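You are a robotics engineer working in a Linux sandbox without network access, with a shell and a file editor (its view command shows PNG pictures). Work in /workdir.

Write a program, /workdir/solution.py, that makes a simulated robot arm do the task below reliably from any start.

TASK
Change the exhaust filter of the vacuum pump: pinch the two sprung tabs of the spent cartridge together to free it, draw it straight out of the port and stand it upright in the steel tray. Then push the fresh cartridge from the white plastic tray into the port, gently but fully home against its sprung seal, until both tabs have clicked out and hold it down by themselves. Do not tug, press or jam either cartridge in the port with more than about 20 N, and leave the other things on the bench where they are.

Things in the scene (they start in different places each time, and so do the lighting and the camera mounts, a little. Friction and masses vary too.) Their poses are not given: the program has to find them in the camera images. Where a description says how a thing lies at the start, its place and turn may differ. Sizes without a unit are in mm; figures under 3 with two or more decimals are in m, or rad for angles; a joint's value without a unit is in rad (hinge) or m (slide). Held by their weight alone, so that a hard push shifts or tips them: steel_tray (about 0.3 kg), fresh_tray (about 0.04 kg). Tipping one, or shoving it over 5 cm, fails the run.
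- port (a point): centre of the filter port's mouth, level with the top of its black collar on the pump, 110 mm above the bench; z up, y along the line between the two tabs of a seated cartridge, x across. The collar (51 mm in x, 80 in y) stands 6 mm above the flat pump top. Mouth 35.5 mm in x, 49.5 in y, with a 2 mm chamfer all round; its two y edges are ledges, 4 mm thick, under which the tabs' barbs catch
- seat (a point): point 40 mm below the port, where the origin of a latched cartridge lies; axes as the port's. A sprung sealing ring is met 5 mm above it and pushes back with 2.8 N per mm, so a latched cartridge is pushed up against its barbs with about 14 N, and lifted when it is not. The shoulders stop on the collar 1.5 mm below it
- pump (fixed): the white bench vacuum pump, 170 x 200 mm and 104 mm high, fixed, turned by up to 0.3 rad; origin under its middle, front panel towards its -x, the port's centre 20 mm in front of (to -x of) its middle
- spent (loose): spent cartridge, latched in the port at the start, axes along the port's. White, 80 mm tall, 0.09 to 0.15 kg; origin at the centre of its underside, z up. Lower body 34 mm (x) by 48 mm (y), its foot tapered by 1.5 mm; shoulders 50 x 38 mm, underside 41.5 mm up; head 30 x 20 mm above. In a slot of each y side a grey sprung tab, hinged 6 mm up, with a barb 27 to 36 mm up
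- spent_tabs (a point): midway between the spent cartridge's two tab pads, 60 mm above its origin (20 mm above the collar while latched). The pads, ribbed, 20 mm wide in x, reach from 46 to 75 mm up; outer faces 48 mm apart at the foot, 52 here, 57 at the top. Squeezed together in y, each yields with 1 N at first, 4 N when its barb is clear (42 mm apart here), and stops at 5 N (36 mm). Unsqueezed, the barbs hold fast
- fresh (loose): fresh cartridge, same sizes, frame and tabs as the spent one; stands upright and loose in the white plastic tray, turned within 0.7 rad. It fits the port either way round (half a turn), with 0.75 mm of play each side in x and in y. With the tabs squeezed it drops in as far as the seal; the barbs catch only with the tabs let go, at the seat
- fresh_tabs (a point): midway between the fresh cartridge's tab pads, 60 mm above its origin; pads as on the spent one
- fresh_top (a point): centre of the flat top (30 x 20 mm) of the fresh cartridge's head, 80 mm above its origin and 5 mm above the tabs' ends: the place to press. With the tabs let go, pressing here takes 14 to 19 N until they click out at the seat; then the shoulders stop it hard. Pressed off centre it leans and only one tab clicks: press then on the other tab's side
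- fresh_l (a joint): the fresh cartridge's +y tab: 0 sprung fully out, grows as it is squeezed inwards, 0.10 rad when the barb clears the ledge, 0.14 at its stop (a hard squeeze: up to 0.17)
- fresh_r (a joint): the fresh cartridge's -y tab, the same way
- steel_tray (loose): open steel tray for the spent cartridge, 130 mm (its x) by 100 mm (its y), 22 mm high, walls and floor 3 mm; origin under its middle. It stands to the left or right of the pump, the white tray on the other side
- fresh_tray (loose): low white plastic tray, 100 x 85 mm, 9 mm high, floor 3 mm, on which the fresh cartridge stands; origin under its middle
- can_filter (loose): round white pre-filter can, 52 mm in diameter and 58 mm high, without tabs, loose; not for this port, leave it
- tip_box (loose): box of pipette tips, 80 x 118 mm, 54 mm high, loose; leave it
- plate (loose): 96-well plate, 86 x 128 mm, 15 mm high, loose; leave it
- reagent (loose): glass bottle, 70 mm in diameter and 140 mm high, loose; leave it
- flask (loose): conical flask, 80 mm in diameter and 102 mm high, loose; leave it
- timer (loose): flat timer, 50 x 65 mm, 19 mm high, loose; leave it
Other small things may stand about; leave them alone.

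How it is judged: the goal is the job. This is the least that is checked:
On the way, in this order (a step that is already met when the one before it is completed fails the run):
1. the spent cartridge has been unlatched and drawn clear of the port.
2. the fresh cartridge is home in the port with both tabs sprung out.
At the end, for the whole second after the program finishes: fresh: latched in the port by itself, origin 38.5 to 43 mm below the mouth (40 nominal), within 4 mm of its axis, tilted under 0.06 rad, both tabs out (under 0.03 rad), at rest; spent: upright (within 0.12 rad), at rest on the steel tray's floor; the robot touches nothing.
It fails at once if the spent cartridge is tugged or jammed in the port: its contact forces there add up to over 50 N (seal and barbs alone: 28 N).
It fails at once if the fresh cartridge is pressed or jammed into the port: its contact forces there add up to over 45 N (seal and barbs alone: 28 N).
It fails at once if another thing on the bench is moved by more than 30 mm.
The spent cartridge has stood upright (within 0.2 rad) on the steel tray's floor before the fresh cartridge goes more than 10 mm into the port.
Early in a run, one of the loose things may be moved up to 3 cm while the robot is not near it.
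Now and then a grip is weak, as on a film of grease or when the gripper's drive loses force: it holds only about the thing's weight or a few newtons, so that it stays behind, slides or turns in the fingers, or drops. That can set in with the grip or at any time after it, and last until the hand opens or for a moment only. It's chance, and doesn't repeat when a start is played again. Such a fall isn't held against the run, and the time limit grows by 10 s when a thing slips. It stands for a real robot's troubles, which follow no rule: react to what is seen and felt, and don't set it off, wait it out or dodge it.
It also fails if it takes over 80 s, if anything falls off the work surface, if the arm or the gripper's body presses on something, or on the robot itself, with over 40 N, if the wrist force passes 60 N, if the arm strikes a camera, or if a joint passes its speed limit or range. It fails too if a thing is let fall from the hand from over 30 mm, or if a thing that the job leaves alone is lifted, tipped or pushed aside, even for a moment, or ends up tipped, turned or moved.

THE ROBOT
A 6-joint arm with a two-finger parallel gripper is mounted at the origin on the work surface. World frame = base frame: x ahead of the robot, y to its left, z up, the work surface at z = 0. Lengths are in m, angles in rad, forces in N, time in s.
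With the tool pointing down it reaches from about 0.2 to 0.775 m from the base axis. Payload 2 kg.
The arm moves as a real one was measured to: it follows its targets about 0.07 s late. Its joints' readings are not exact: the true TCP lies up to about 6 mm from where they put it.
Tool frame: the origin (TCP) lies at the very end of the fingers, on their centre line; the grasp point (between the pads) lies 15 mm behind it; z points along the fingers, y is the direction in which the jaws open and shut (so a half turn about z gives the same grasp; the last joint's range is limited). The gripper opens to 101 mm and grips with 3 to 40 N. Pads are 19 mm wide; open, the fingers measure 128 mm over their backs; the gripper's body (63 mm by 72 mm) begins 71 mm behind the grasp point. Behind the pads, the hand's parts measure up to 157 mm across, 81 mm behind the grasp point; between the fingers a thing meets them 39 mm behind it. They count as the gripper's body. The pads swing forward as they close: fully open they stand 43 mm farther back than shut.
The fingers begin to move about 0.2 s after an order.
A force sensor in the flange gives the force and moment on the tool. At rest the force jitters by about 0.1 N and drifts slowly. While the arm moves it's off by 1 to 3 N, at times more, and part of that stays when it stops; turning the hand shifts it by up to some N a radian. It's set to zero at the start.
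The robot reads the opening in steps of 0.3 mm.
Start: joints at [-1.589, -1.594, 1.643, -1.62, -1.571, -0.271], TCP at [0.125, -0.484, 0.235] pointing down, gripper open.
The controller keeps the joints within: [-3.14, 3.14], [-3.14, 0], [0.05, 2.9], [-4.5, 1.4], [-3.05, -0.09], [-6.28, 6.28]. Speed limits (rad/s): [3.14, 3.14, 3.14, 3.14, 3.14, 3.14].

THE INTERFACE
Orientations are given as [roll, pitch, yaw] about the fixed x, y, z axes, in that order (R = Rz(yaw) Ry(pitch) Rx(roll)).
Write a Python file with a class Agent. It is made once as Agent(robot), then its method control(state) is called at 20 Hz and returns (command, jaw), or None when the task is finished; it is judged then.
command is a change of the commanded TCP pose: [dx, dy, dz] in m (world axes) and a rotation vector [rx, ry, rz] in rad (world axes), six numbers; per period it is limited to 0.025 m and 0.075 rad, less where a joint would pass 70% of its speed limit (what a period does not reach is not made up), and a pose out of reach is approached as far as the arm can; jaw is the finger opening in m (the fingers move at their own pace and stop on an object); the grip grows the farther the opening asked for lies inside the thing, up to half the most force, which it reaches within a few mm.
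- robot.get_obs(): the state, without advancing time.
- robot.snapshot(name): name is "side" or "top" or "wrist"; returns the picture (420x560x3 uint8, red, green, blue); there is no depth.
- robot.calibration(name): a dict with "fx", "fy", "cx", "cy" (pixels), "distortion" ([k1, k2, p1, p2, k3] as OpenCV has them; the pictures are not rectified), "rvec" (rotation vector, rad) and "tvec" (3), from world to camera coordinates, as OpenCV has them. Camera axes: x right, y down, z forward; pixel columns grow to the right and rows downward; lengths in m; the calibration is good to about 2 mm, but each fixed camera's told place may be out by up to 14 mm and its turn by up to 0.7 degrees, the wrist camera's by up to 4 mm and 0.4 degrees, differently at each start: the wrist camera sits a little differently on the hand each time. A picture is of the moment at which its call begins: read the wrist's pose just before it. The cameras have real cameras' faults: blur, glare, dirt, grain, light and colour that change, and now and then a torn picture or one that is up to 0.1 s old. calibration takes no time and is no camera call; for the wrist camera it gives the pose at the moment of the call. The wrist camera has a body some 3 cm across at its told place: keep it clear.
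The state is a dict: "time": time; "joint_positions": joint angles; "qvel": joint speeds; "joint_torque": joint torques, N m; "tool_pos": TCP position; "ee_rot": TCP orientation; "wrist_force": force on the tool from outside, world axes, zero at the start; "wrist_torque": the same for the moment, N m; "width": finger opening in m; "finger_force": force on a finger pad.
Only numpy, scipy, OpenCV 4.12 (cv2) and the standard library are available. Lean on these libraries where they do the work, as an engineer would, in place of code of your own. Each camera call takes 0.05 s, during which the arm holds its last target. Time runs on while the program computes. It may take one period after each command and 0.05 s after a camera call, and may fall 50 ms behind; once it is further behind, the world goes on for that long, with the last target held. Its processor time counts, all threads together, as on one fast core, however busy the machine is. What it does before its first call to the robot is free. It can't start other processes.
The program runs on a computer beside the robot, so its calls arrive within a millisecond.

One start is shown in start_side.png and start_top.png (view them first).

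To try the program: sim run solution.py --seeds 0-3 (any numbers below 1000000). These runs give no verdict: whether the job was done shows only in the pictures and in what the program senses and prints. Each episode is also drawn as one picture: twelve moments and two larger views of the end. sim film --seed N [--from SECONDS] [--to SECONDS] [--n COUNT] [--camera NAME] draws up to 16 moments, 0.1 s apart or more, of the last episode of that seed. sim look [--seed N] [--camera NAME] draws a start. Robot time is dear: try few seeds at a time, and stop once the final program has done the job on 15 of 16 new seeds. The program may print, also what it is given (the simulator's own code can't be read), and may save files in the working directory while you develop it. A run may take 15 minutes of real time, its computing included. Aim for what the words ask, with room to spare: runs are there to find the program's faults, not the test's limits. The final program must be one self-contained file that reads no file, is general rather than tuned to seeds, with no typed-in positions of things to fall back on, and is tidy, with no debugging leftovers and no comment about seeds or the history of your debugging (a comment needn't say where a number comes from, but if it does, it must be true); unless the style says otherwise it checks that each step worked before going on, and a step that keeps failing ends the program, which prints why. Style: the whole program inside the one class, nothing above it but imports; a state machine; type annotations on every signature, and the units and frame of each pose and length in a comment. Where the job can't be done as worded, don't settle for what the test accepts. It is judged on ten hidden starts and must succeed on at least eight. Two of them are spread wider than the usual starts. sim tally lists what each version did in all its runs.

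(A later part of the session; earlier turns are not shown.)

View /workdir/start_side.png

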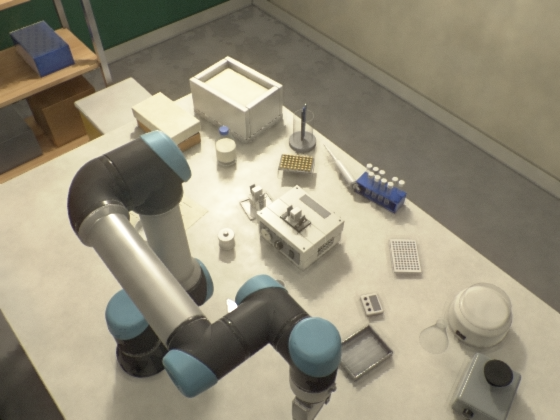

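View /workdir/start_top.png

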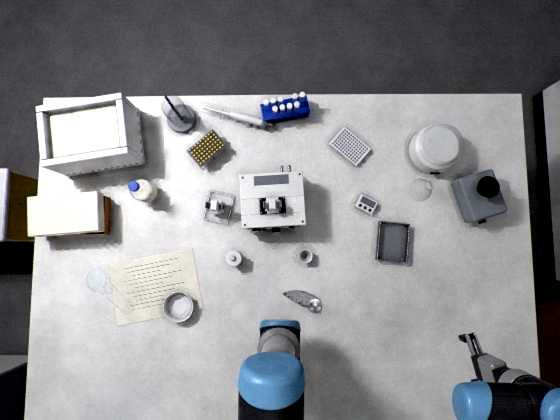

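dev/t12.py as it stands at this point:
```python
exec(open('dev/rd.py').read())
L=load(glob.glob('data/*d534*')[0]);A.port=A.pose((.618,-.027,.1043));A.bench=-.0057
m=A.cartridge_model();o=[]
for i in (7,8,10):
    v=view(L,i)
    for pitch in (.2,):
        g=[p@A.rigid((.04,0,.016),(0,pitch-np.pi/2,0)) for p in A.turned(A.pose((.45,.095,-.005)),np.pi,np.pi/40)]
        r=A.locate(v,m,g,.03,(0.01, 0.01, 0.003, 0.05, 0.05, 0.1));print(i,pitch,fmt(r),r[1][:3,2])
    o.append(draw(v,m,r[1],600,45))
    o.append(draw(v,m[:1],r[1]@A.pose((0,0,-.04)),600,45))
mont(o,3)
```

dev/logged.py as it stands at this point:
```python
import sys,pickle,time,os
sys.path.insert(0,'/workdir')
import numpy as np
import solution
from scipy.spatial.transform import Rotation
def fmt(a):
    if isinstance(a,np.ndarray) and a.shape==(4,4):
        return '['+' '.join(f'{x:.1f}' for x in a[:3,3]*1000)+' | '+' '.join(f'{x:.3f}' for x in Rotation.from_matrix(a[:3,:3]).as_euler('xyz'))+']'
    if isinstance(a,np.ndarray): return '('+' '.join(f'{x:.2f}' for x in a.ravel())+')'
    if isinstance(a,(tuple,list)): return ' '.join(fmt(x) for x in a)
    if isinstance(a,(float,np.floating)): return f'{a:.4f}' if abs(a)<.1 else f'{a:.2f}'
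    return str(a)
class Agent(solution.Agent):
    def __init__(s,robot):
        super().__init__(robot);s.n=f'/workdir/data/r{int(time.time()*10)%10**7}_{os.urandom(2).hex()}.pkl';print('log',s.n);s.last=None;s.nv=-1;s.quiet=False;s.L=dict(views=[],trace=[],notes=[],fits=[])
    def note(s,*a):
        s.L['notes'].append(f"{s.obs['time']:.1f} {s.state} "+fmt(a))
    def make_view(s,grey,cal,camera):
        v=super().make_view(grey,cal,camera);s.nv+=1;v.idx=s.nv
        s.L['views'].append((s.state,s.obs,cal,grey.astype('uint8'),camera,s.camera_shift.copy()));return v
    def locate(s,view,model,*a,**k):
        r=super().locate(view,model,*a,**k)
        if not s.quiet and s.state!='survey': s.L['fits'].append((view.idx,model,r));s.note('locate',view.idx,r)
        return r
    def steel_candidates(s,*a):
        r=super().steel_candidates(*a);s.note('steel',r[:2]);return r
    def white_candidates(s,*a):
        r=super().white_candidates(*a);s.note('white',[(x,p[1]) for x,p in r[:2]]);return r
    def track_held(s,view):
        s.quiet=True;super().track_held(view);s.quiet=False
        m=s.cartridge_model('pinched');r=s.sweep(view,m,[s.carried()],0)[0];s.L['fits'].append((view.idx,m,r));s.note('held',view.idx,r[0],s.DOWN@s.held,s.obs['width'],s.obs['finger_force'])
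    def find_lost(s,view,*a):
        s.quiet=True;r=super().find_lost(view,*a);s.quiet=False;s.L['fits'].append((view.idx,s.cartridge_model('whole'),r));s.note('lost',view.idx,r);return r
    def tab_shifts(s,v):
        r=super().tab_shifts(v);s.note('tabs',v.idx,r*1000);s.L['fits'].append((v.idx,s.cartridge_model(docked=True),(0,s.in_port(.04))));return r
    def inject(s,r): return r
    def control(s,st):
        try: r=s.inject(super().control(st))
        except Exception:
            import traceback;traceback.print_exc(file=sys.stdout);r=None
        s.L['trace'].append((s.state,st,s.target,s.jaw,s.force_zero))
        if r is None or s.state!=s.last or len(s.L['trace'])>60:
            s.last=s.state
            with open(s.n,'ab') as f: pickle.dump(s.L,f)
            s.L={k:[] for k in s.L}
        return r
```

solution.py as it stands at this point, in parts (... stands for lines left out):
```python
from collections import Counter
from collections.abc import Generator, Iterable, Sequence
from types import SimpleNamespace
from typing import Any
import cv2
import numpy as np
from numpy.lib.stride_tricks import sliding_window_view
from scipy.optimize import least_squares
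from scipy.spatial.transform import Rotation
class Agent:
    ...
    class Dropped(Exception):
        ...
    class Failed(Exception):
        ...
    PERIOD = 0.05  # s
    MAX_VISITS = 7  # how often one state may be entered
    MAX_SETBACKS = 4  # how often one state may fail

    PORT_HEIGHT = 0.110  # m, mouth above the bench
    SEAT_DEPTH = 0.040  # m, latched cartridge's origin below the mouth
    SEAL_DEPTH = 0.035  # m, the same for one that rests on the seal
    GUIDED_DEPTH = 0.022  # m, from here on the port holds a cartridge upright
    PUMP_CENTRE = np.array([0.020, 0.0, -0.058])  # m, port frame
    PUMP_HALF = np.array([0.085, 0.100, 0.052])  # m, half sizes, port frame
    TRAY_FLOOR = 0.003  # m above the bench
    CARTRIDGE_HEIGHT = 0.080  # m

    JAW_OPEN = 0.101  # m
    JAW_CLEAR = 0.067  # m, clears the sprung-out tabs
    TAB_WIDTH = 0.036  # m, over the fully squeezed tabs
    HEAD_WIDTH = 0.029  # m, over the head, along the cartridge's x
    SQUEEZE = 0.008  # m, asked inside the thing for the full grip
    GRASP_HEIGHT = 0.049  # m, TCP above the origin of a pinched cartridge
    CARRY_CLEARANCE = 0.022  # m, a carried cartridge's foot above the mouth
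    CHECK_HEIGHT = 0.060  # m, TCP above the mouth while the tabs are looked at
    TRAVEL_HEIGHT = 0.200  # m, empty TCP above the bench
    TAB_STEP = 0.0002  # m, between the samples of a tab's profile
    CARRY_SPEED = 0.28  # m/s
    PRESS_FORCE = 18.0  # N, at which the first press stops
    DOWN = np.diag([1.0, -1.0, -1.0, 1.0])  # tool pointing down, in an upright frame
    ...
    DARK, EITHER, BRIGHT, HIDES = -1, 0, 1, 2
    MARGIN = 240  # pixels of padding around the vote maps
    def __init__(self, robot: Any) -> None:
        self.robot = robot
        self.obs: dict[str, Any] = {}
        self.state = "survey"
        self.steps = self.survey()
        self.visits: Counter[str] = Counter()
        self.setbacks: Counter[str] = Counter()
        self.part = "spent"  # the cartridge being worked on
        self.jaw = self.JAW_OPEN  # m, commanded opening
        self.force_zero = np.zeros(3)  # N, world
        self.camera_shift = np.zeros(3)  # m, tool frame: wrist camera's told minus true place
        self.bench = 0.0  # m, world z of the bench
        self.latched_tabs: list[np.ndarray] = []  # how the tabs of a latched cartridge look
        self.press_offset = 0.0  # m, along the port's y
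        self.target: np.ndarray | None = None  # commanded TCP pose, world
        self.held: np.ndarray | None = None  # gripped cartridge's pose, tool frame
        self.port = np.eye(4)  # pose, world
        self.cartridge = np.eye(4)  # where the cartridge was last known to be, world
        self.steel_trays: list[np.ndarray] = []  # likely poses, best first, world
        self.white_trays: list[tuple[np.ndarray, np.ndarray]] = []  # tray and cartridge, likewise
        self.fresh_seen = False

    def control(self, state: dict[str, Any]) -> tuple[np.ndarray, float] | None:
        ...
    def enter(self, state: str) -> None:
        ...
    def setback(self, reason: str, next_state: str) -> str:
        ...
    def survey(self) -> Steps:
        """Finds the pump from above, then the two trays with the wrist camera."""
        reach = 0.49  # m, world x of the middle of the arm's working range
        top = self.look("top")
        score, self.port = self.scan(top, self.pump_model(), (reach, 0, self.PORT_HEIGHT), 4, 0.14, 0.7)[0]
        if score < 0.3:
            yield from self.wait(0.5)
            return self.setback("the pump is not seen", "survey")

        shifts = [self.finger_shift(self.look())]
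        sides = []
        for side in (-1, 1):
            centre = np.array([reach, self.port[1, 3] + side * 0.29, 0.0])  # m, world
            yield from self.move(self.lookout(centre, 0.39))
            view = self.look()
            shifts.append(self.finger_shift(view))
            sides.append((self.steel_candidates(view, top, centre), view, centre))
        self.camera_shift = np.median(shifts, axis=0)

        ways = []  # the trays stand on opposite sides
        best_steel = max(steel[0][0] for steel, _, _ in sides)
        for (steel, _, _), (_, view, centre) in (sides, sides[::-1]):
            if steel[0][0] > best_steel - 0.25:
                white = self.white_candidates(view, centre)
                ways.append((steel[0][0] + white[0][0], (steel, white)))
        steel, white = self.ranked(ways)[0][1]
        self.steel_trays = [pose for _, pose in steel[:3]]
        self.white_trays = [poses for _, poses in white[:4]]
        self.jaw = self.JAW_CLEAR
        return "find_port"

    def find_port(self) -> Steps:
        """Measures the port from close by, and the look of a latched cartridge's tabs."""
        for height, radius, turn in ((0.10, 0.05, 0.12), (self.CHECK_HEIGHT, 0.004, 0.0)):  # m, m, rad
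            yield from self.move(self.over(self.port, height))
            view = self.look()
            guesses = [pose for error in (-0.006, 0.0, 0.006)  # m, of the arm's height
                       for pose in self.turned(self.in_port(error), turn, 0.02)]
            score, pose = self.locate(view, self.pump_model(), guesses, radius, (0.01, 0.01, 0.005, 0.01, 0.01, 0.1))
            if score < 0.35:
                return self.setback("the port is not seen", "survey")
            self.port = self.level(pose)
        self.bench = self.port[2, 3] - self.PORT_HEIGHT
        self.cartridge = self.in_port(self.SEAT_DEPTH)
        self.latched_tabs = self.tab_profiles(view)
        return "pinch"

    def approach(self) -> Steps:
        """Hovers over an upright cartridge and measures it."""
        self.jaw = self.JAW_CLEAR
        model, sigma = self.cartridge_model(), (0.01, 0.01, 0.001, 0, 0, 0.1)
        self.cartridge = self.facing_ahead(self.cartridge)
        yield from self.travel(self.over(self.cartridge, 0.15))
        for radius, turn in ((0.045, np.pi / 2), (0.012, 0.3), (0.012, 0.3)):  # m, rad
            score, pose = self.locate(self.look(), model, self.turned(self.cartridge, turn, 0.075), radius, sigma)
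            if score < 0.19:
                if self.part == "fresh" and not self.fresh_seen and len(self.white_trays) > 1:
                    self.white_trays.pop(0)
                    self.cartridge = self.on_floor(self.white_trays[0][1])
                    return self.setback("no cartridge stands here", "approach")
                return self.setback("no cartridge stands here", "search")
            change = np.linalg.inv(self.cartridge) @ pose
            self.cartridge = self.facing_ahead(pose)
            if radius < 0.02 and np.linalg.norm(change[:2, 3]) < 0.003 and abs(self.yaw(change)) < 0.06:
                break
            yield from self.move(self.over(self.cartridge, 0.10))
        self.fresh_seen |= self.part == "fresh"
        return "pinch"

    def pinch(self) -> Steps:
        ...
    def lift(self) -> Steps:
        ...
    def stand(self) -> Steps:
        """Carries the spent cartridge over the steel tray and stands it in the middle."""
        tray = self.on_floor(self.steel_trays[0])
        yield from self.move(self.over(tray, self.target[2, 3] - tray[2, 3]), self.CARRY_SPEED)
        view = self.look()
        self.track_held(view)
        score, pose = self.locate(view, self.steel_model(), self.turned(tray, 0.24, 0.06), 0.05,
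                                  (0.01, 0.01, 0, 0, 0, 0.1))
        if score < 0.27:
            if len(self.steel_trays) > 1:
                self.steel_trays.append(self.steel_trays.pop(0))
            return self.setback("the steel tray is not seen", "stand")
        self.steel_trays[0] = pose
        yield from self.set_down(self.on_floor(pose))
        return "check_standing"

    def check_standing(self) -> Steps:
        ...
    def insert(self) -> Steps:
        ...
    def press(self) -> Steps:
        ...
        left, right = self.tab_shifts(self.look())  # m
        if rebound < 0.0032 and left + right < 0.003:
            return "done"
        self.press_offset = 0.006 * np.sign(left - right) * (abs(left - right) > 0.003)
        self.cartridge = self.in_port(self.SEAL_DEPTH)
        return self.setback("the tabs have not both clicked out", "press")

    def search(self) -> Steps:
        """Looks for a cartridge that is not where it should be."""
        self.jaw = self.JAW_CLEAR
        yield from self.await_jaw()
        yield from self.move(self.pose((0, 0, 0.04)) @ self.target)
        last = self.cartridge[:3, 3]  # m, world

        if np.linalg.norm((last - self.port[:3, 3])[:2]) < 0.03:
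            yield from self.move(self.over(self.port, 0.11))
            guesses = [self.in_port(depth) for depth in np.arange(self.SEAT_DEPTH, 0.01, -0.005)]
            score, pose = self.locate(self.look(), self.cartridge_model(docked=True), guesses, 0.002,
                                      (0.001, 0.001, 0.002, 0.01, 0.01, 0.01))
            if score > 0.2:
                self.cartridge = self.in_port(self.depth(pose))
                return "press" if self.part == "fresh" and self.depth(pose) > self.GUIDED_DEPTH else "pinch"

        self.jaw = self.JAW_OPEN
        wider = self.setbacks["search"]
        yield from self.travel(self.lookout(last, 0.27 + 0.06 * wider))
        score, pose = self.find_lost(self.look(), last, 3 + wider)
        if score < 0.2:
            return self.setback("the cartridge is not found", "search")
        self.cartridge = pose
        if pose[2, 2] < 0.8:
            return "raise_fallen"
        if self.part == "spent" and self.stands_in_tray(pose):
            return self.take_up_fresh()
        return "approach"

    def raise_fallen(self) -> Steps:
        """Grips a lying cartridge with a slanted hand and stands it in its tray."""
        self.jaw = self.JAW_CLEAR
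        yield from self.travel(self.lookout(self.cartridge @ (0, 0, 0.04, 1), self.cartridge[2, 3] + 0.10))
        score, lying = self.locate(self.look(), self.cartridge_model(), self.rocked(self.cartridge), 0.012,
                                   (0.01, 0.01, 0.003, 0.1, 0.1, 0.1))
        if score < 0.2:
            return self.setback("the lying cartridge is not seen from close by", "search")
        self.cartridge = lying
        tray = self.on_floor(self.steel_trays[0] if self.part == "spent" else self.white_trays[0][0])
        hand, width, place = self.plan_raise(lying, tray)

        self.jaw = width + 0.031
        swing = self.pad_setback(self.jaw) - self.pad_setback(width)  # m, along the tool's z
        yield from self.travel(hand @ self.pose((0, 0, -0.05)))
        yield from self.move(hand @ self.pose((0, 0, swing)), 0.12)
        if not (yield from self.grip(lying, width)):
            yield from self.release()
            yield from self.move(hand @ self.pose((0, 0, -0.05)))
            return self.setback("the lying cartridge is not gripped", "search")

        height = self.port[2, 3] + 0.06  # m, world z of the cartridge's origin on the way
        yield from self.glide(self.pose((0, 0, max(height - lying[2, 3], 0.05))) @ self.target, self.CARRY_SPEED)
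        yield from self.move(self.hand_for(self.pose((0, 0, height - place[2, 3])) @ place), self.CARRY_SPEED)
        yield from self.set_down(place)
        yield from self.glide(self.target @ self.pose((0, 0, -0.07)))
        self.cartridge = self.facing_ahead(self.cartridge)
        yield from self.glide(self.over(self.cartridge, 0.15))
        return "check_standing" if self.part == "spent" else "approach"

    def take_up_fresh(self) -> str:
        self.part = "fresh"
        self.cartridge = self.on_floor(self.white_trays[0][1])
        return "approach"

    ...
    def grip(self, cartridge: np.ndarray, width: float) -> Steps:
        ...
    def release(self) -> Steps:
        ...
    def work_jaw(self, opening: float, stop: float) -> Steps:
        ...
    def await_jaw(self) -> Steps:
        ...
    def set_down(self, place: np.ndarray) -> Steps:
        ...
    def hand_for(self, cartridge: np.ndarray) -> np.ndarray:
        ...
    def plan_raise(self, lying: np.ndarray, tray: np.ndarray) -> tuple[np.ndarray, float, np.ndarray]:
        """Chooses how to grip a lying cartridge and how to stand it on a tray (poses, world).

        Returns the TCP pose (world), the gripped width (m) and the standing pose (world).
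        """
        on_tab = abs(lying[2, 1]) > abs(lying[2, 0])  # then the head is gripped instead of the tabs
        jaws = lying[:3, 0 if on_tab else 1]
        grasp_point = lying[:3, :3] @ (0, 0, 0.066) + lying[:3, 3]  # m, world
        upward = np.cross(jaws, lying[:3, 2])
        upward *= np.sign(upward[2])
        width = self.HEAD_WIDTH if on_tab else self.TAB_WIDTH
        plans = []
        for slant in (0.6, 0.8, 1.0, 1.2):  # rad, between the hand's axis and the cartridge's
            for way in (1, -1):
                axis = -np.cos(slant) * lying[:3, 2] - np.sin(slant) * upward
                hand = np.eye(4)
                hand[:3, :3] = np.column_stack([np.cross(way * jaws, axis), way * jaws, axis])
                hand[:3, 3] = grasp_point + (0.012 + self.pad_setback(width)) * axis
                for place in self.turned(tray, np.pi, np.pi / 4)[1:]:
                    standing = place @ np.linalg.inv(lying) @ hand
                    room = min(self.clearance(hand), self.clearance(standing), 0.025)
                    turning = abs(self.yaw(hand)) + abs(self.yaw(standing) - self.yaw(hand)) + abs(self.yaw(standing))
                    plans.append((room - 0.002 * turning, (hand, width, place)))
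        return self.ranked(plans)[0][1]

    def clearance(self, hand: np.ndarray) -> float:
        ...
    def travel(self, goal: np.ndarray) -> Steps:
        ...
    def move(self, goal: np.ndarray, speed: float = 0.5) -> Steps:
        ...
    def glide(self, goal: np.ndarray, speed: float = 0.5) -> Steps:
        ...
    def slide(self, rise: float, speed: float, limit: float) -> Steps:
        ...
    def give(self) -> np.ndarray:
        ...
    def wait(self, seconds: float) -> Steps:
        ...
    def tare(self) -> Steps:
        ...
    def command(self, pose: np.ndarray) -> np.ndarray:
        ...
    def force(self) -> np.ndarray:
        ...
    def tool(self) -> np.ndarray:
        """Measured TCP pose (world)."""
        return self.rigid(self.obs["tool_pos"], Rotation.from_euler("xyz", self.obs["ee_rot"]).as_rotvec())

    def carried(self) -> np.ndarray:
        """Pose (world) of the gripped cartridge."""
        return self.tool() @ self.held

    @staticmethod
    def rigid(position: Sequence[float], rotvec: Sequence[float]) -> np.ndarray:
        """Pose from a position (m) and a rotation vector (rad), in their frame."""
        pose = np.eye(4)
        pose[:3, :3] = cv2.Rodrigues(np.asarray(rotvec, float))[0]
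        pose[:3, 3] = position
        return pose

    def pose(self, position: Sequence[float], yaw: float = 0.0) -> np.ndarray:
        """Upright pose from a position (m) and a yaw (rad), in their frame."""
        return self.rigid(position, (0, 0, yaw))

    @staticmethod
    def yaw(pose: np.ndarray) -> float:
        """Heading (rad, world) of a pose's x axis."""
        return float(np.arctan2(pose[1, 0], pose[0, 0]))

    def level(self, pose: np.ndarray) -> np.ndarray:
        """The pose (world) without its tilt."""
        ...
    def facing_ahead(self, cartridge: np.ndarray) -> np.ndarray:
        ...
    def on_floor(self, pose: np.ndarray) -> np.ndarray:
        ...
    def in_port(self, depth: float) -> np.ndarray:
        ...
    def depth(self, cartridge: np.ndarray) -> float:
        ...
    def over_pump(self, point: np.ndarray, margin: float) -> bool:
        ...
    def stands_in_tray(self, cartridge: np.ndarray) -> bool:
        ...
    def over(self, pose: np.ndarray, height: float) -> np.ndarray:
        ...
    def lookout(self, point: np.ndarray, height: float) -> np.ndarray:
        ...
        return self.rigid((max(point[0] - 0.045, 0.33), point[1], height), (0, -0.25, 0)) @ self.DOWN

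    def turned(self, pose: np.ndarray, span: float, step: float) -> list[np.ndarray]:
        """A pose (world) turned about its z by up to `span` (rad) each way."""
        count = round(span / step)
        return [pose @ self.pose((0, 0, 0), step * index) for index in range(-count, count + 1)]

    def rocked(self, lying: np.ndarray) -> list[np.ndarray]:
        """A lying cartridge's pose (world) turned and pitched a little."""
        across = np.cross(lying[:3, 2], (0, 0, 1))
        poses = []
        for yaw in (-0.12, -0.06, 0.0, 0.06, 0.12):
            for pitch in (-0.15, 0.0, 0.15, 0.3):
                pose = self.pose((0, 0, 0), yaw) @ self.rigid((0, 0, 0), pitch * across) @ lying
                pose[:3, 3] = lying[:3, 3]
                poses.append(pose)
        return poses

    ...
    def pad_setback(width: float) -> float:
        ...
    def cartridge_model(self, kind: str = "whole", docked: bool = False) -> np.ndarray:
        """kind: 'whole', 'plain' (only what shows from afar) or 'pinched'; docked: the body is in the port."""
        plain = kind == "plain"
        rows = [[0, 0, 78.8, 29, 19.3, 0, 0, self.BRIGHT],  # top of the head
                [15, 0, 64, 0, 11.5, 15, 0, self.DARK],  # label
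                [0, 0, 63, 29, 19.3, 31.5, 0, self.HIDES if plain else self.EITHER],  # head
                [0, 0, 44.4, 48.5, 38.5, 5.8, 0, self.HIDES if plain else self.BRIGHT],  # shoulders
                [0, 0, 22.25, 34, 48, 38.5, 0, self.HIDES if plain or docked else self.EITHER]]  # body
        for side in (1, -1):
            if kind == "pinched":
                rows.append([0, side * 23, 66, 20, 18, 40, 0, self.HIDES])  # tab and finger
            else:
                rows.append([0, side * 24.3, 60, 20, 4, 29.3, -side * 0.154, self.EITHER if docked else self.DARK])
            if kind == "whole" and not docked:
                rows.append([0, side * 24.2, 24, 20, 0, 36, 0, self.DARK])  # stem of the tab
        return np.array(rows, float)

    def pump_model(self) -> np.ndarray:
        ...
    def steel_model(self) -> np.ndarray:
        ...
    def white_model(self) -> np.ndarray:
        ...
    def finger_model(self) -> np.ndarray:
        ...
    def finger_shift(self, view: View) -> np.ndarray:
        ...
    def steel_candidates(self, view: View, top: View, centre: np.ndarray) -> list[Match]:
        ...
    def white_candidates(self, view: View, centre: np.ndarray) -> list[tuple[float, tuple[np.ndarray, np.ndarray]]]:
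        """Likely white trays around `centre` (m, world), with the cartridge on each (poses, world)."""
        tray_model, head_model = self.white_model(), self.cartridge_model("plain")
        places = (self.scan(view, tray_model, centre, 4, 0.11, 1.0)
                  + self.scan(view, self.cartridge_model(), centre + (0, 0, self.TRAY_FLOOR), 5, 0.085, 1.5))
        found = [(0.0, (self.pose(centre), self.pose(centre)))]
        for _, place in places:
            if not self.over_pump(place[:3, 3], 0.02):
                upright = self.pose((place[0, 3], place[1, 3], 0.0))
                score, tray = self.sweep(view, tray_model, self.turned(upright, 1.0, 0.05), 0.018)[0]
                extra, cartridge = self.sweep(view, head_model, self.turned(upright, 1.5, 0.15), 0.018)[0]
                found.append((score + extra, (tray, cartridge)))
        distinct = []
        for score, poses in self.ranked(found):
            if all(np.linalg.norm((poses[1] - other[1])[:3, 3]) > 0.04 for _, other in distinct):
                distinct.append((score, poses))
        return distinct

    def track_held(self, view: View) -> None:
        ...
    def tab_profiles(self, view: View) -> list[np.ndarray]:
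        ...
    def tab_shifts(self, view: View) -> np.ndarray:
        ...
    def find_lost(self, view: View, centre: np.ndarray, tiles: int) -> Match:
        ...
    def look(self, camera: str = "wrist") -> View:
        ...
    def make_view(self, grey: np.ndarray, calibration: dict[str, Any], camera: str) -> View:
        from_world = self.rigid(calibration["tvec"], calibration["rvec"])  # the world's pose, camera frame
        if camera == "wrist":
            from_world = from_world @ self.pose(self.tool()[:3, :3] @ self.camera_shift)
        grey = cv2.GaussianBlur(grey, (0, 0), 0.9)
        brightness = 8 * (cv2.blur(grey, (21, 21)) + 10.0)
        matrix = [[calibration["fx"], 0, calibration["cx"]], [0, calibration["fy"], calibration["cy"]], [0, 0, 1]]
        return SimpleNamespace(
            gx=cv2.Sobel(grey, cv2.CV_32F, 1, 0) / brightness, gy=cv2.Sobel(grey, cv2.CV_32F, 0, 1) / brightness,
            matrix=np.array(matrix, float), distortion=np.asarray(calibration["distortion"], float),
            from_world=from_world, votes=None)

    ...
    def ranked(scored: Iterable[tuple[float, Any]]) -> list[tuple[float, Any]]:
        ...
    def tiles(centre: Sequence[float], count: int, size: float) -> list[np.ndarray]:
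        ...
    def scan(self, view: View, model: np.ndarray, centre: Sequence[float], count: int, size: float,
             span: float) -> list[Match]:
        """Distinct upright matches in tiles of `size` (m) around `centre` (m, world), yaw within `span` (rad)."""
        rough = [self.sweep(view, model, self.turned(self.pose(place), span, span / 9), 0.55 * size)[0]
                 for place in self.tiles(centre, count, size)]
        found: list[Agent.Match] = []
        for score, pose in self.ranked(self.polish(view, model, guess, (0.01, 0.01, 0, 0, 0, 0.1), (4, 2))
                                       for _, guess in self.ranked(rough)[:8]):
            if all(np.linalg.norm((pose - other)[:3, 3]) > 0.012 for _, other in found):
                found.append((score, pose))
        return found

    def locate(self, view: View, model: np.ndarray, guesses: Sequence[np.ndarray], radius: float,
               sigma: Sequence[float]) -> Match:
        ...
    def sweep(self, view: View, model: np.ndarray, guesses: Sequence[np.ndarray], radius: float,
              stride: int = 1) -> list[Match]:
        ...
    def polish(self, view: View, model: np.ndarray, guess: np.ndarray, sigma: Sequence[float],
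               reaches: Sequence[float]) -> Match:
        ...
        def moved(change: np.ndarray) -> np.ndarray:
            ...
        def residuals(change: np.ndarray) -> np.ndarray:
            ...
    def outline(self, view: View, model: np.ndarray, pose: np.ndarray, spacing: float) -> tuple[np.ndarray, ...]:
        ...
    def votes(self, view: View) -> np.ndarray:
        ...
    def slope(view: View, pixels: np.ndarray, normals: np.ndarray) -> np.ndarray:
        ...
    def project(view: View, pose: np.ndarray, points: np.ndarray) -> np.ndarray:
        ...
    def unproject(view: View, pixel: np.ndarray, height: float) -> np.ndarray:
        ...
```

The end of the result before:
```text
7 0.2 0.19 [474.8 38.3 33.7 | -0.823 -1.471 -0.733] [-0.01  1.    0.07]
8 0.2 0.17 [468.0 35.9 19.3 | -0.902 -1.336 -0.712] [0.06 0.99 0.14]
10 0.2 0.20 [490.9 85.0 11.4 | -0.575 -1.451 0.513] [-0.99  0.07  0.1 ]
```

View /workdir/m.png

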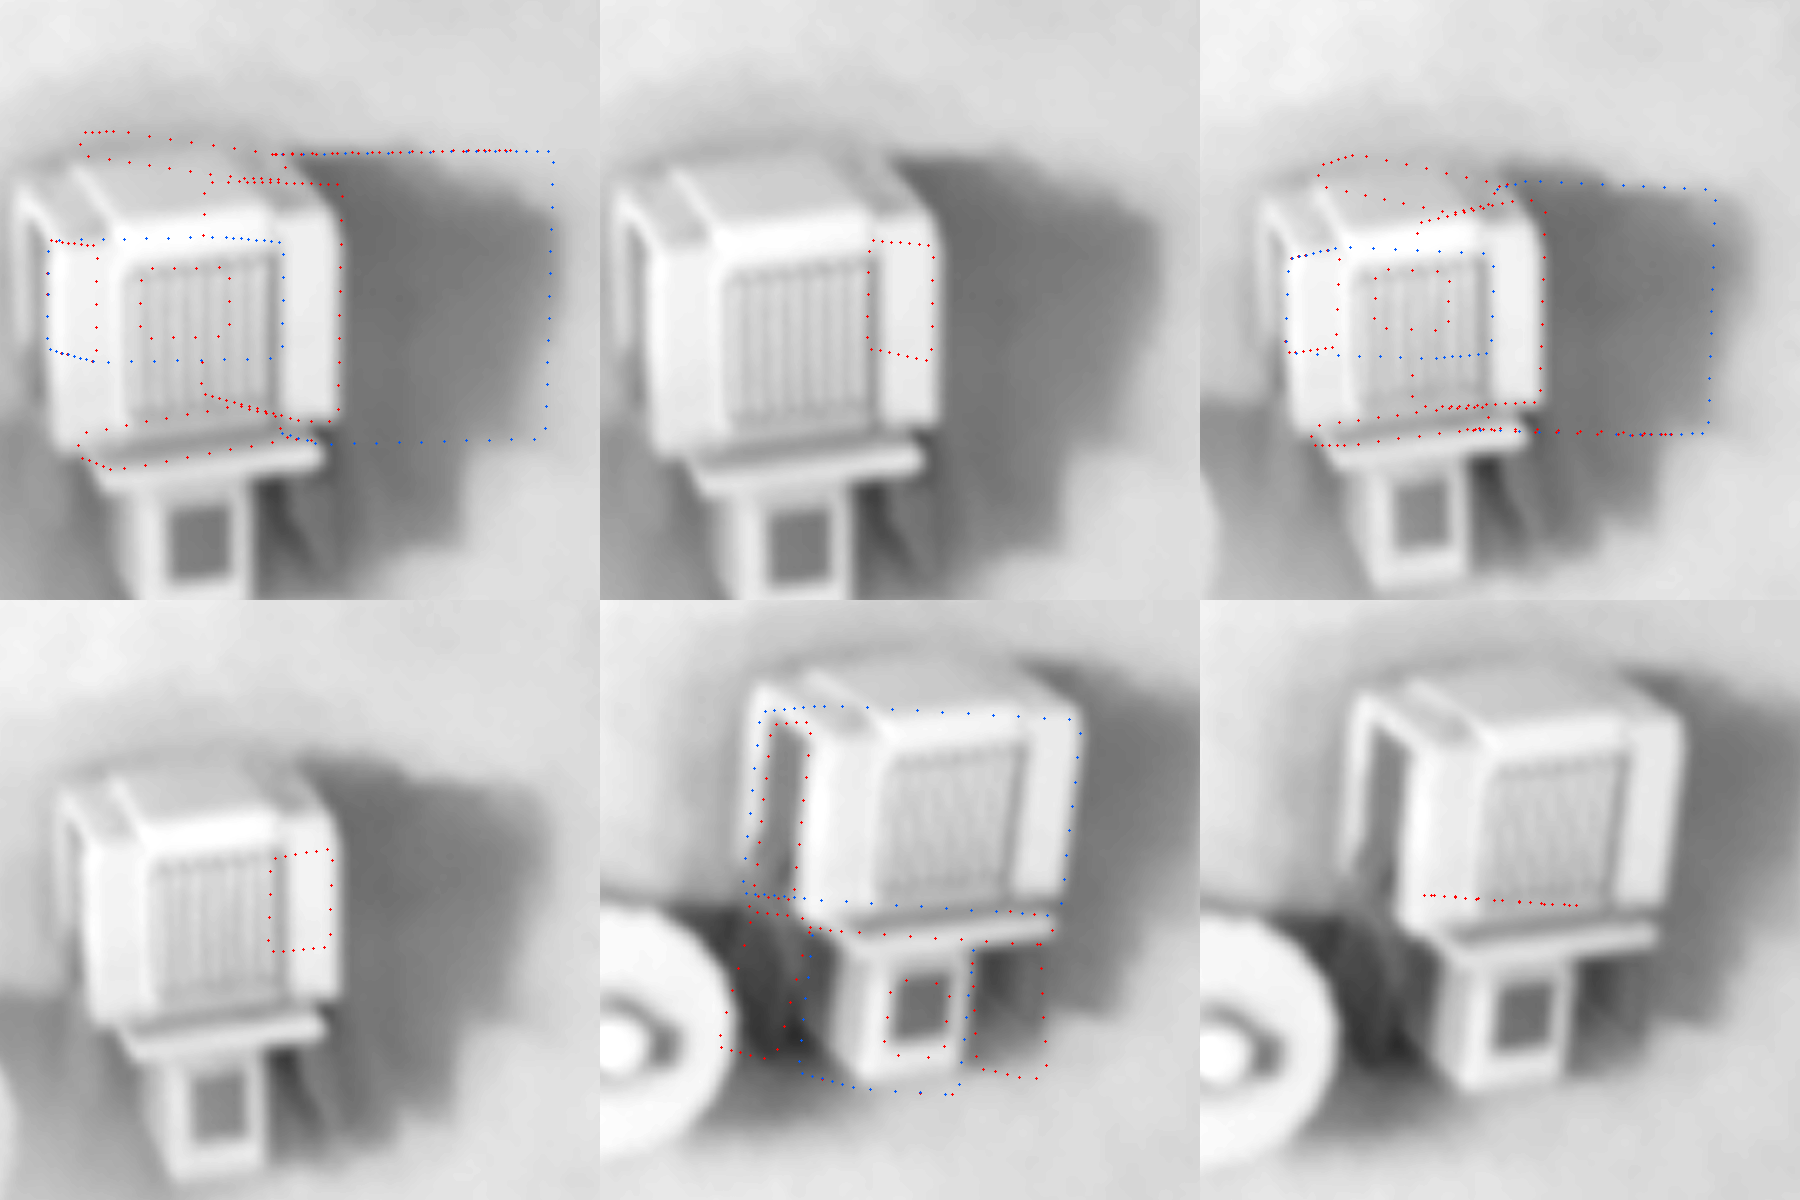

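```bash
cd /workdir; cat > dev/t12.py <<'E'
exec(open('dev/rd.py').read())
L=load(glob.glob('data/*d534*')[0]);A.port=A.pose((.618,-.027,.1043));A.bench=-.0057
m=A.cartridge_model();o=[]
m2=np.vstack([m,[17,0,22,0,27,29,0,-1],[24.3,0,44.4,0,38,5.5,0,1],[17,0,22.25,0,48,38.5,0,0],[14.6,0,63,0,19,31,0,1]])
for mm in (m,m2):
  for i in (7,8,10):
    v=view(L,i)
    g=[p@A.rigid((.04,0,.037),(0,-.29-np.pi/2,0)) for p in A.turned(A.pose((.45,.095,-.005)),np.pi,np.pi/40)]
    r=A.locate(v,mm,g,.03,(0.01, 0.01, 0.003, 0.05, 0.05, 0.1));print(i,fmt(r),r[1][:3,2])
    o.append(draw(v,mm,r[1],600,45))
mont(o,3)
E
python3 dev/t12.py
```

View /workdir/m.png

```text
7 0.29 [493.4 97.3 26.1 | -3.008 -1.350 3.129] [-0.97 -0.12 -0.22]
8 0.25 [492.6 94.6 20.3 | -2.797 -1.361 2.903] [-0.97 -0.11 -0.2 ]
10 0.30 [496.4 96.7 31.4 | -3.092 -1.345 -3.076] [-0.97 -0.11 -0.22]
7 0.33 [493.4 97.8 27.9 | -3.016 -1.329 -3.140] [-0.96 -0.13 -0.24]
8 0.30 [493.6 97.4 28.6 | -2.998 -1.330 3.125] [-0.96 -0.13 -0.24]
10 0.31 [496.2 96.9 32.0 | 3.133 -1.328 -3.009] [-0.96 -0.12 -0.24]
```

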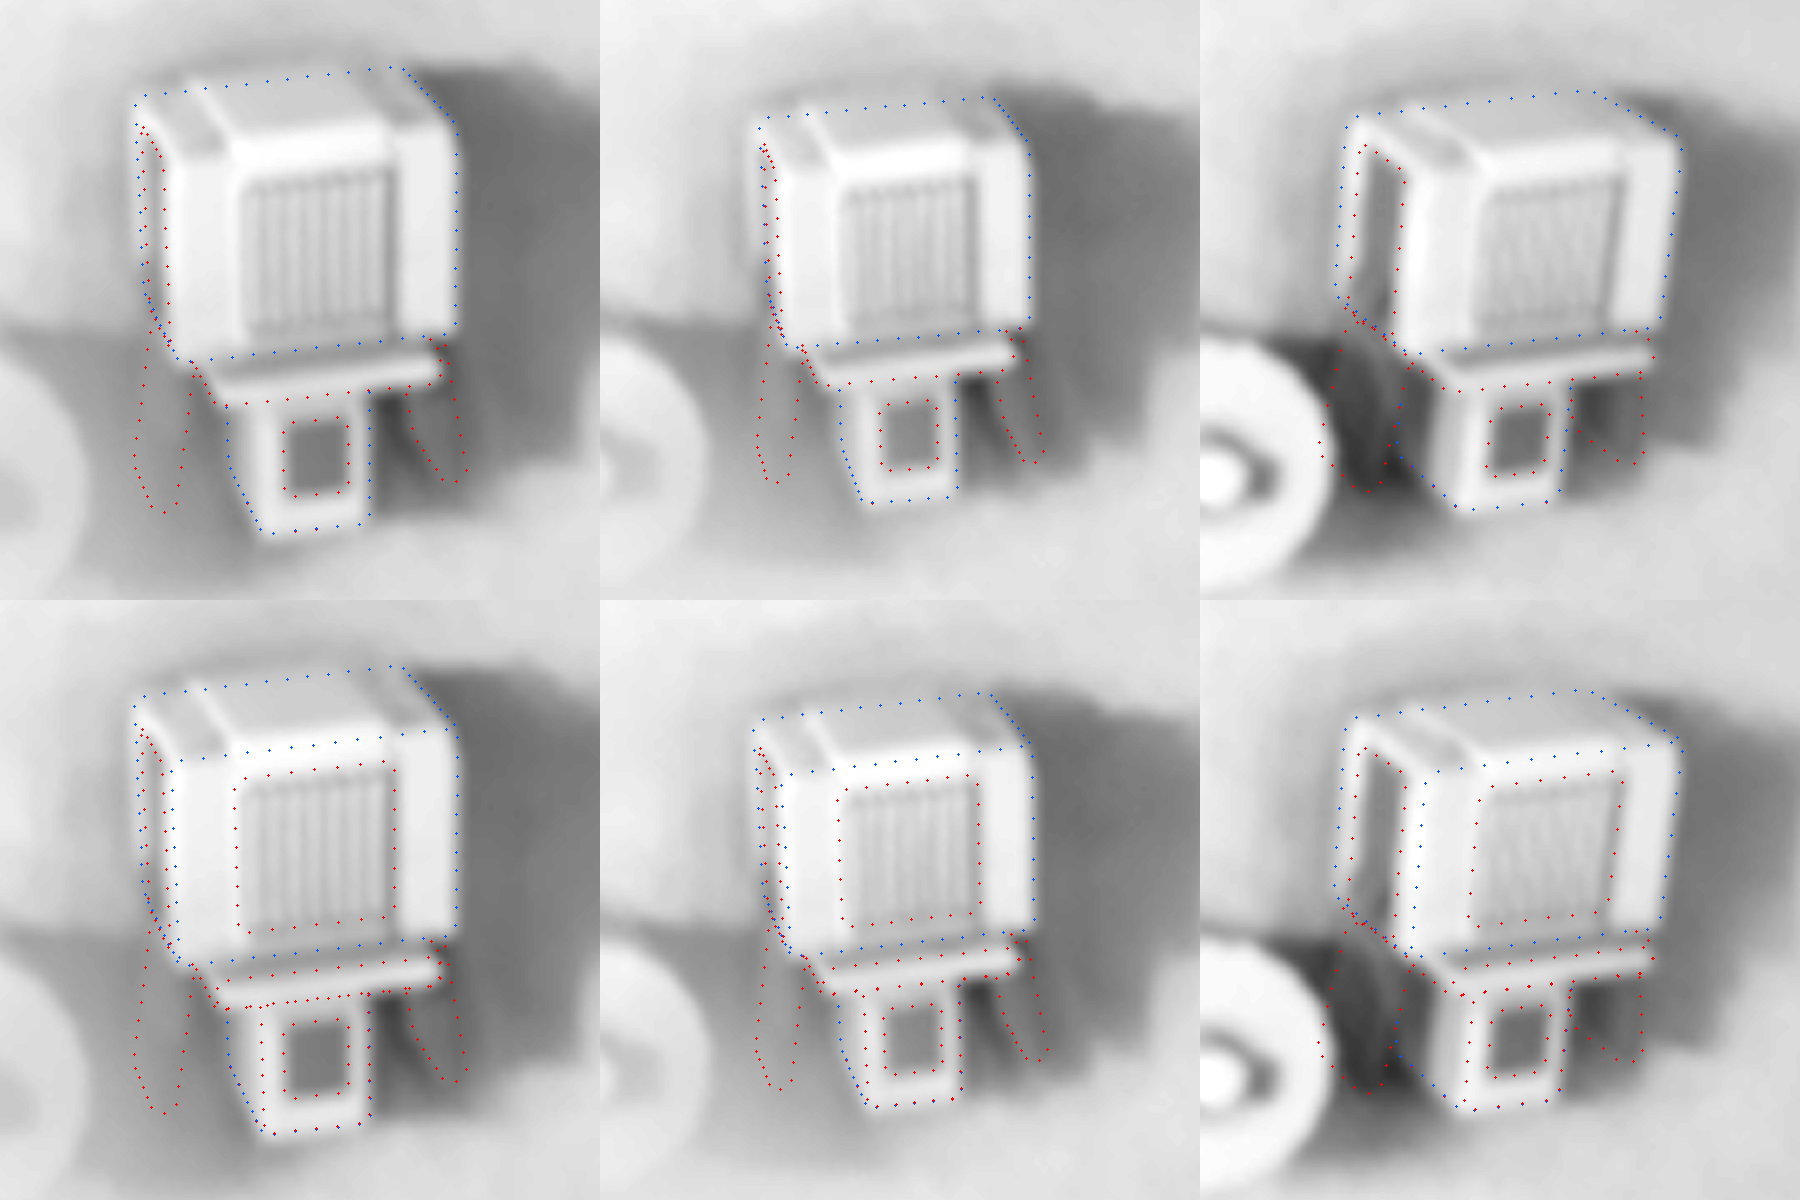

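```bash
cd /workdir; python3 - <<'E'
exec(open('dev/ed.py').read())
rep('''        self.white_trays: list[tuple[np.ndarray, np.ndarray]] = []  # tray and cartridge, likewise
        self.fresh_seen = False
''','''        self.fresh_places: list[np.ndarray] = []  # the same for the fresh cartridge on its tray
        self.lookouts: dict[str, tuple[np.ndarray, Agent.View]] = {}  # TCP pose (world), picture from there
''')
rep('''        for side in (-1, 1):
            centre = np.array([reach, self.port[1, 3] + side * 0.29, 0.0])  # m, world
            yield from self.move(self.lookout(centre, 0.39))
            view = self.look()
''','''        self.jaw = self.JAW_OPEN
        for name, side in (("right", -1), ("left", 1)):
            centre = np.array([reach, self.port[1, 3] + side * 0.29, 0.0])  # m, world
            yield from self.move(self.lookout(centre, 0.39))
            view = self.look()
            self.lookouts[name] = self.target, view
''')
rep("white = self.white_candidates(view, centre)","fresh = self.fresh_candidates(view, centre)")
rep("ways.append((steel[0][0] + white[0][0], (steel, white)))","ways.append((steel[0][0] + fresh[0][0], (steel, fresh)))")
rep("steel, white = self.ranked","steel, fresh = self.ranked")
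rep('''        self.white_trays = [poses for _, poses in white[:4]]
        self.jaw = self.JAW_CLEAR
''','''        self.fresh_places = [pose for _, pose in fresh[:4]]
''')
rep("((0.10, 0.05, 0.12), (self.CHECK","((0.14, 0.05, 0.12), (self.CHECK")
rep('''            yield from self.move(self.over(self.port, height))
            view = self.look()
            guesses = [pose for error''','''            yield from self.move(self.over(self.port, height))
            yield from self.await_jaw()
            view = self.look()
            if self.jaw == self.JAW_OPEN:
                self.lookouts["pump"] = self.target, view
            guesses = [pose for error''')
rep('''            self.port = self.level(pose)
''','''            self.port = self.level(pose)
            self.jaw = self.JAW_CLEAR
''')
rep('''                if self.part == "fresh" and not self.fresh_seen and len(self.white_trays) > 1:
                    self.white_trays.pop(0)
                    self.cartridge = self.on_floor(self.white_trays[0][1])
                    return self.setback("no cartridge stands here", "approach")
''','''                if self.part == "fresh" and len(self.fresh_places) > 1:
                    self.fresh_places.pop(0)
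                    return self.setback("no cartridge stands here", self.take_up_fresh())
''')
rep('''        self.fresh_seen |= self.part == "fresh"
''','''        if self.part == "fresh" and self.visits["search"] == self.searches_before_fresh:
            self.fresh_places = [self.cartridge]
''')
rep('''        if self.part == "fresh" and self.visits["search"] == self.searches_before_fresh:
''','''        if self.part == "fresh" and np.linalg.norm((self.cartridge - self.fresh_places[0])[:2, 3]) < 0.06:
''')
rep("self.on_floor(self.white_trays[0][1])","self.on_floor(self.fresh_places[0])")
between('''        score, pose = self.locate(view, self.steel_model(), self.turned(tray''','        return "check_standing"','''        if not self.refind_steel_tray(view):
            return self.setback("the steel tray is not seen", "stand")
        yield from self.set_down(self.on_floor(self.steel_trays[0]))
''')
between("    def search(self)",'        hand, width, place = self.plan_raise','''    def search(self) -> Steps:
        """Looks for a cartridge that is not where it should be."""
        last = self.cartridge[:3, 3]  # m, world
        self.jaw = self.JAW_CLEAR
        yield from self.await_jaw()
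        if np.linalg.norm((last - self.port[:3, 3])[:2]) < 0.03:
            yield from self.move(self.over(self.port, max(0.10, self.target[2, 3] - self.port[2, 3])))
            guesses = [self.in_port(depth) for depth in np.arange(self.SEAT_DEPTH, 0.01, -0.005)]
            score, pose = self.locate(self.look(), self.cartridge_model(docked=True), guesses, 0.002,
                                      (0.001, 0.001, 0.002, 0.01, 0.01, 0.01))
            if score > 0.22:
                self.cartridge = self.in_port(self.depth(pose))
                return "press" if self.part == "fresh" and self.depth(pose) > self.GUIDED_DEPTH else "pinch"

        side = "left" if last[1] > self.port[1, 3] else "right"
        for name in ("pump", side) if self.over_pump(last, 0.0) else (side, "pump"):
            hand, before = self.lookouts[name]
            yield from self.glide(self.pose((0, 0, max(self.bench + self.TRAVEL_HEIGHT - self.target[2, 3], 0)))
                                  @ self.target)
            self.jaw = self.JAW_OPEN
            yield from self.move(hand)
            yield from self.await_jaw()
            support = self.bench + (self.PUMP_TOP if name == "pump" else 0.001)  # m, world z
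            for place in self.new_arrivals(self.look(), before, support):
                self.jaw = self.JAW_CLEAR
                yield from self.move(self.lookout(place, support + 0.15))
                score, pose = self.resting_cartridge(self.look(), place)
                if score > 0.22:
                    self.cartridge = pose
                    if pose[2, 2] < 0.8:
                        return "raise_fallen"
                    return self.take_up_fresh() if self.part == "spent" and self.stands_in_tray(pose) else "approach"
        return self.setback("the cartridge is not found", "search")

    def raise_fallen(self) -> Steps:
        """Grips a lying cartridge with a slanted hand and stands it on its tray."""
        lying, tray = self.cartridge, self.fresh_places[0]
        if self.part == "spent":
            yield from self.travel(self.over(self.steel_trays[0], self.TRAVEL_HEIGHT))
            if not self.refind_steel_tray(self.look()):
                return self.setback("the steel tray is not seen", "raise_fallen")
            tray = self.steel_trays[0]
        tray = self.on_floor(tray)
''')
rep("    TRAY_FLOOR =","    PUMP_TOP = 0.104  # m above the bench\n    TRAY_FLOOR =")
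between("    def white_candidates","        tray_model, head_model",'''    def refind_steel_tray(self, view: View) -> bool:
        """Measures the likeliest steel tray anew, as it may have been moved; else puts it last."""
        guess = self.on_floor(self.steel_trays.pop(0))
        score, pose = self.locate(view, self.steel_model(), self.turned(guess, 0.24, 0.06), 0.05,
                                  (0.01, 0.01, 0, 0, 0, 0.1))
        seen = score > 0.22
        self.steel_trays = [pose] + self.steel_trays if seen else self.steel_trays + [guess]
        return seen

    def fresh_candidates(self, view: View, centre: np.ndarray) -> list[Match]:
        """Likely cartridges on a white tray around `centre` (m, world)."""
''')
rep("found = [(0.0, (self.pose(centre), self.pose(centre)))]","found = [(0.0, self.pose(centre))]")
rep("score, tray = self.sweep(view, tray_model, self.turned(upright, 1.0, 0.05), 0.018)[0]","score, _ = self.sweep(view, tray_model, self.turned(upright, 1.0, 0.05), 0.018)[0]")
between("                found.append((score + extra, (tray","    def track_held",'''                found.append((score + extra, cartridge))
        return self.distinct(found, 0.04)

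''')
between("    def find_lost","    def look(",'''    def new_arrivals(self, view: View, before: View, support: float) -> list[np.ndarray]:
        """Places (m, world, at z `support`) where a cartridge seems to be that was not there before.

        Both pictures are taken from the same pose.
        """
        ratio = cv2.GaussianBlur(np.log((view.grey + 10) / (before.grey + 10)), (0, 0), 1.5)
        changed = (np.abs(ratio - cv2.blur(ratio, (71, 71))) > 0.09).astype(np.uint8)
        changed = cv2.morphologyEx(changed, cv2.MORPH_OPEN, np.ones((4, 4), np.uint8))
        near_change = cv2.dilate(changed, np.ones((21, 21), np.uint8))
        view.gx *= near_change
        view.gy *= near_change

        on_pump = support > self.bench + self.PUMP_TOP / 2
        if self.part == "spent":
            other = self.fresh_places[0][:2, 3]  # m, world: the other cartridge
        else:
            other = self.steel_trays[0][:2, 3]
        places = np.array([self.unproject(view, pixel, support + 0.025)
                           for pixel in np.argwhere(changed[::4, ::4])[:, ::-1] * 4.0]).reshape(-1, 3)
        tiles = Counter(tuple(np.round(place[:2] / 0.08)) for place in places
                        if self.over_pump(place, 0.0) == on_pump and np.linalg.norm(place[:2] - other) > 0.07)
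        found = []
        for tile, _ in tiles.most_common(7):
            guesses = self.rest_poses(np.append(0.08 * np.array(tile), support), np.pi / 14)
            for _, guess in self.sweep(view, self.cartridge_model("lying"), guesses, 0.05, 2)[:2]:
                score, pose = self.polish(view, self.cartridge_model("lying"), guess, (0.01, 0.01, 0, 0, 0, 0.1), (4, 2))
                middle = pose @ (0, 0, 0.04, 1)  # m, world
                if score > 0.1 and self.over_pump(middle, 0.0) == on_pump:
                    found.append((score, self.pose((middle[0], middle[1], support))))
        return [pose[:3, 3] for _, pose in self.distinct(found, 0.045)[:2]]

    def resting_cartridge(self, view: View, place: np.ndarray) -> Match:
        """The best match of a standing or lying cartridge near a place (m, world) on its support."""
        guesses = self.rest_poses(place, np.pi / 24)
        standing = self.locate(view, self.cartridge_model(), [pose for pose in guesses if pose[2, 2] > 0.8],
                               0.04, (0.01, 0.01, 0.002, 0, 0, 0.1))
        model = self.cartridge_model("lying")
        rough = self.sweep(view, model, [pose for pose in guesses if pose[2, 2] < 0.8], 0.04, 2)[:3]
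        return self.ranked([standing] + [self.locate(view, model, self.rocked(pose), 0.006,
                                                     (0.01, 0.01, 0.003, 0.05, 0.05, 0.1)) for _, pose in rough])[0]

''')
between("    def rocked","    @staticmethod\n    def pad_setback",'''    def rest_poses(self, place: np.ndarray, step: float) -> list[np.ndarray]:
        """Poses (world) in which a cartridge can rest around a place (m, world), `step` (rad) apart in yaw."""
        lying = (self.rigid((0.04, 0, 0.016), (0, 0.2 - np.pi / 2, 0)),  # on foot and shoulder
                 self.rigid((0.04, 0, 0.035), (0, -0.24 - np.pi / 2, 0)),  # on shoulder and head
                 self.rigid((0, 0.04, 0.026), (np.pi / 2 - 0.03, 0, 0)))  # on a tab
        return (self.turned(self.pose(place), np.pi / 2, step)[1:]
                + [pose @ rest for pose in self.turned(self.pose(place), np.pi, step)[1:] for rest in lying])

    def rocked(self, lying: np.ndarray) -> list[np.ndarray]:
        """A lying cartridge's pose (world) turned and pitched a little about its middle."""
        middle = (lying @ (0, 0, 0.04, 1))[:3]  # m, world
        across = np.cross(lying[:3, 2], (0, 0, 1))
        return [self.pose(middle, yaw) @ self.rigid((0, 0, 0), pitch * across) @ self.pose(-middle) @ lying
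                for yaw in (-0.06, 0.0, 0.06) for pitch in (-0.2, -0.1, 0.0, 0.1, 0.2)]

''')
between('''        found: list[Agent.Match] = []''',"    def locate(",'''        return self.distinct([self.polish(view, model, guess, (0.01, 0.01, 0, 0, 0, 0.1), (4, 2))
                              for _, guess in self.ranked(rough)[:8]], 0.012)

''')
between("    @staticmethod\n    def tiles","    def scan(",'''    def distinct(self, matches: Iterable[Match], apart: float) -> list[Match]:
        """The matches, best first, without those within `apart` (m) of a better one."""
        kept: list[Agent.Match] = []
        for score, pose in self.ranked(matches):
            if all(np.linalg.norm((pose - other)[:3, 3]) > apart for _, other in kept):
                kept.append((score, pose))
        return kept

''')
between("        rough = [self.sweep(view, model, self.turned(self.pose(place), span","        return self.distinct([self.polish",'''        offsets = (np.arange(count) - (count - 1) / 2) * size  # m
        rough = [self.sweep(view, model, self.turned(self.pose(np.add(centre, (x, y, 0))), span, span / 9),
                            0.55 * size)[0] for x in offsets for y in offsets]
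''')
rep('''            if kind == "whole" and not docked:
                rows.append([0, side * 24.2, 24, 20, 0, 36, 0, self.DARK])  # stem of the tab
''','''            if kind in ("whole", "lying") and not docked:
                rows.append([0, side * 24.2, 24, 20, 0, 36, 0, self.DARK])  # stem of the tab
        if kind == "lying":
            rows += [[17, 0, 22, 0, 26, 27, 0, self.DARK],  # vent
                     [24.3, 0, 44.4, 0, 38, 5.5, 0, self.BRIGHT],  # edge of the shoulder
                     [17, 0, 22.25, 0, 48, 38.5, 0, self.EITHER],  # face of the body
                     [14.6, 0, 63, 0, 19, 31, 0, self.BRIGHT]]  # face of the head
''')
rep('''kind: 'whole', 'plain' (only what shows from afar) or 'pinched'; docked: the body is in the port.''','''kind: 'whole', 'lying', 'pinched' or 'plain' (what shows from afar); docked: the body is in the port.''')
rep("            gx=cv2.Sobel","            grey=grey, gx=cv2.Sobel")
rep("/ brightness, gy=cv2.Sobel(grey, cv2.CV_32F, 0, 1) / brightness,","/ brightness,\n            gy=cv2.Sobel(grey, cv2.CV_32F, 0, 1) / brightness,")
rep('''                hand[:3, 3] = grasp_point + (0.012 + self.pad_setback(width)) * axis
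''','''                hand[:3, 3] = grasp_point + (0.009 + self.pad_setback(width)) * axis
''')
save()
s=open('dev/logged.py').read()
s=s.replace("white_candidates","fresh_candidates").replace("[(x,p[1]) for x,p in r[:2]]","r[:2]")
a=s.index("    def find_lost");b=s.index("    def tab_shifts")
s=s[:a]+"""    def new_arrivals(s,view,*a):
        r=super().new_arrivals(view,*a);s.note('arrivals',view.idx,r);return r
    def resting_cartridge(s,view,*a):
        s.quiet=True;r=super().resting_cartridge(view,*a);s.quiet=False;s.L['fits'].append((view.idx,s.cartridge_model('lying'),r));s.note('resting',view.idx,r,r[1][:3,2]);return r
    def plan_raise(s,*a):
        r=super().plan_raise(*a);s.note('plan',r,s.clearance(r[0]),s.clearance(r[2]@np.linalg.inv(a[0])@r[0]));return r
"""+s[b:]
open('dev/logged.py','w').write(s)
E
cat > dev/t13.py <<'E'
exec(open('dev/rd.py').read())
import time
L=load(glob.glob('data/*d534*')[0]);A.port=A.pose((.618,-.027,.1043));A.bench=-.0057
for i in (7,8,9,10):
    t=time.time();r=A.resting_cartridge(view(L,i),np.array([.45,.1,-.005]));print(fmt(r),r[1][:3,2],time.time()-t)
    print(' false',fmt(A.resting_cartridge(view(L,i),np.array([.49,.3,-.005]))))
t=time.time();p=A.plan_raise(r[1],A.pose((.49,.3,-.003),.3));print(fmt(p),time.time()-t,A.clearance(p[0]),fmt(p[2]@np.linalg.inv(r[1])@p[0]),A.clearance(p[2]@np.linalg.inv(r[1])@p[0]))
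E
python3 dev/t13.py
```

```text
0.32 [493.6 97.8 27.7 | -3.009 -1.345 3.133] [-0.97 -0.12 -0.22] 0.990584135055542
 false 0.20 [522.0 346.8 11.8 | -0.162 -0.972 1.971]
0.30 [494.2 97.9 30.5 | -2.964 -1.338 3.091] [-0.97 -0.13 -0.23] 0.8209226131439209
 false 0.21 [523.7 354.3 -14.2 | -0.224 -0.951 2.008]
0.15 [496.1 100.7 35.5 | -3.066 -1.299 -3.097] [-0.96 -0.12 -0.27] 0.8985774517059326
 false 0.21 [472.8 306.2 30.4 | 1.488 -0.139 1.899]
0.31 [496.3 96.6 31.4 | -3.122 -1.344 -3.043] [-0.97 -0.11 -0.22] 0.705561637878418
 false 0.20 [426.9 318.3 -21.8 | 1.411 -0.040 1.922]
[439.8 89.9 5.7 | 3.136 -0.597 0.120] 0.0360 [490.0 300.0 -3.0 | 0.000 0.000 -0.485] 0.005010128021240234 -0.03707582182815106 [479.1 305.7 58.2 | 3.142 1.200 -0.485] -0.0068516126793774085
```

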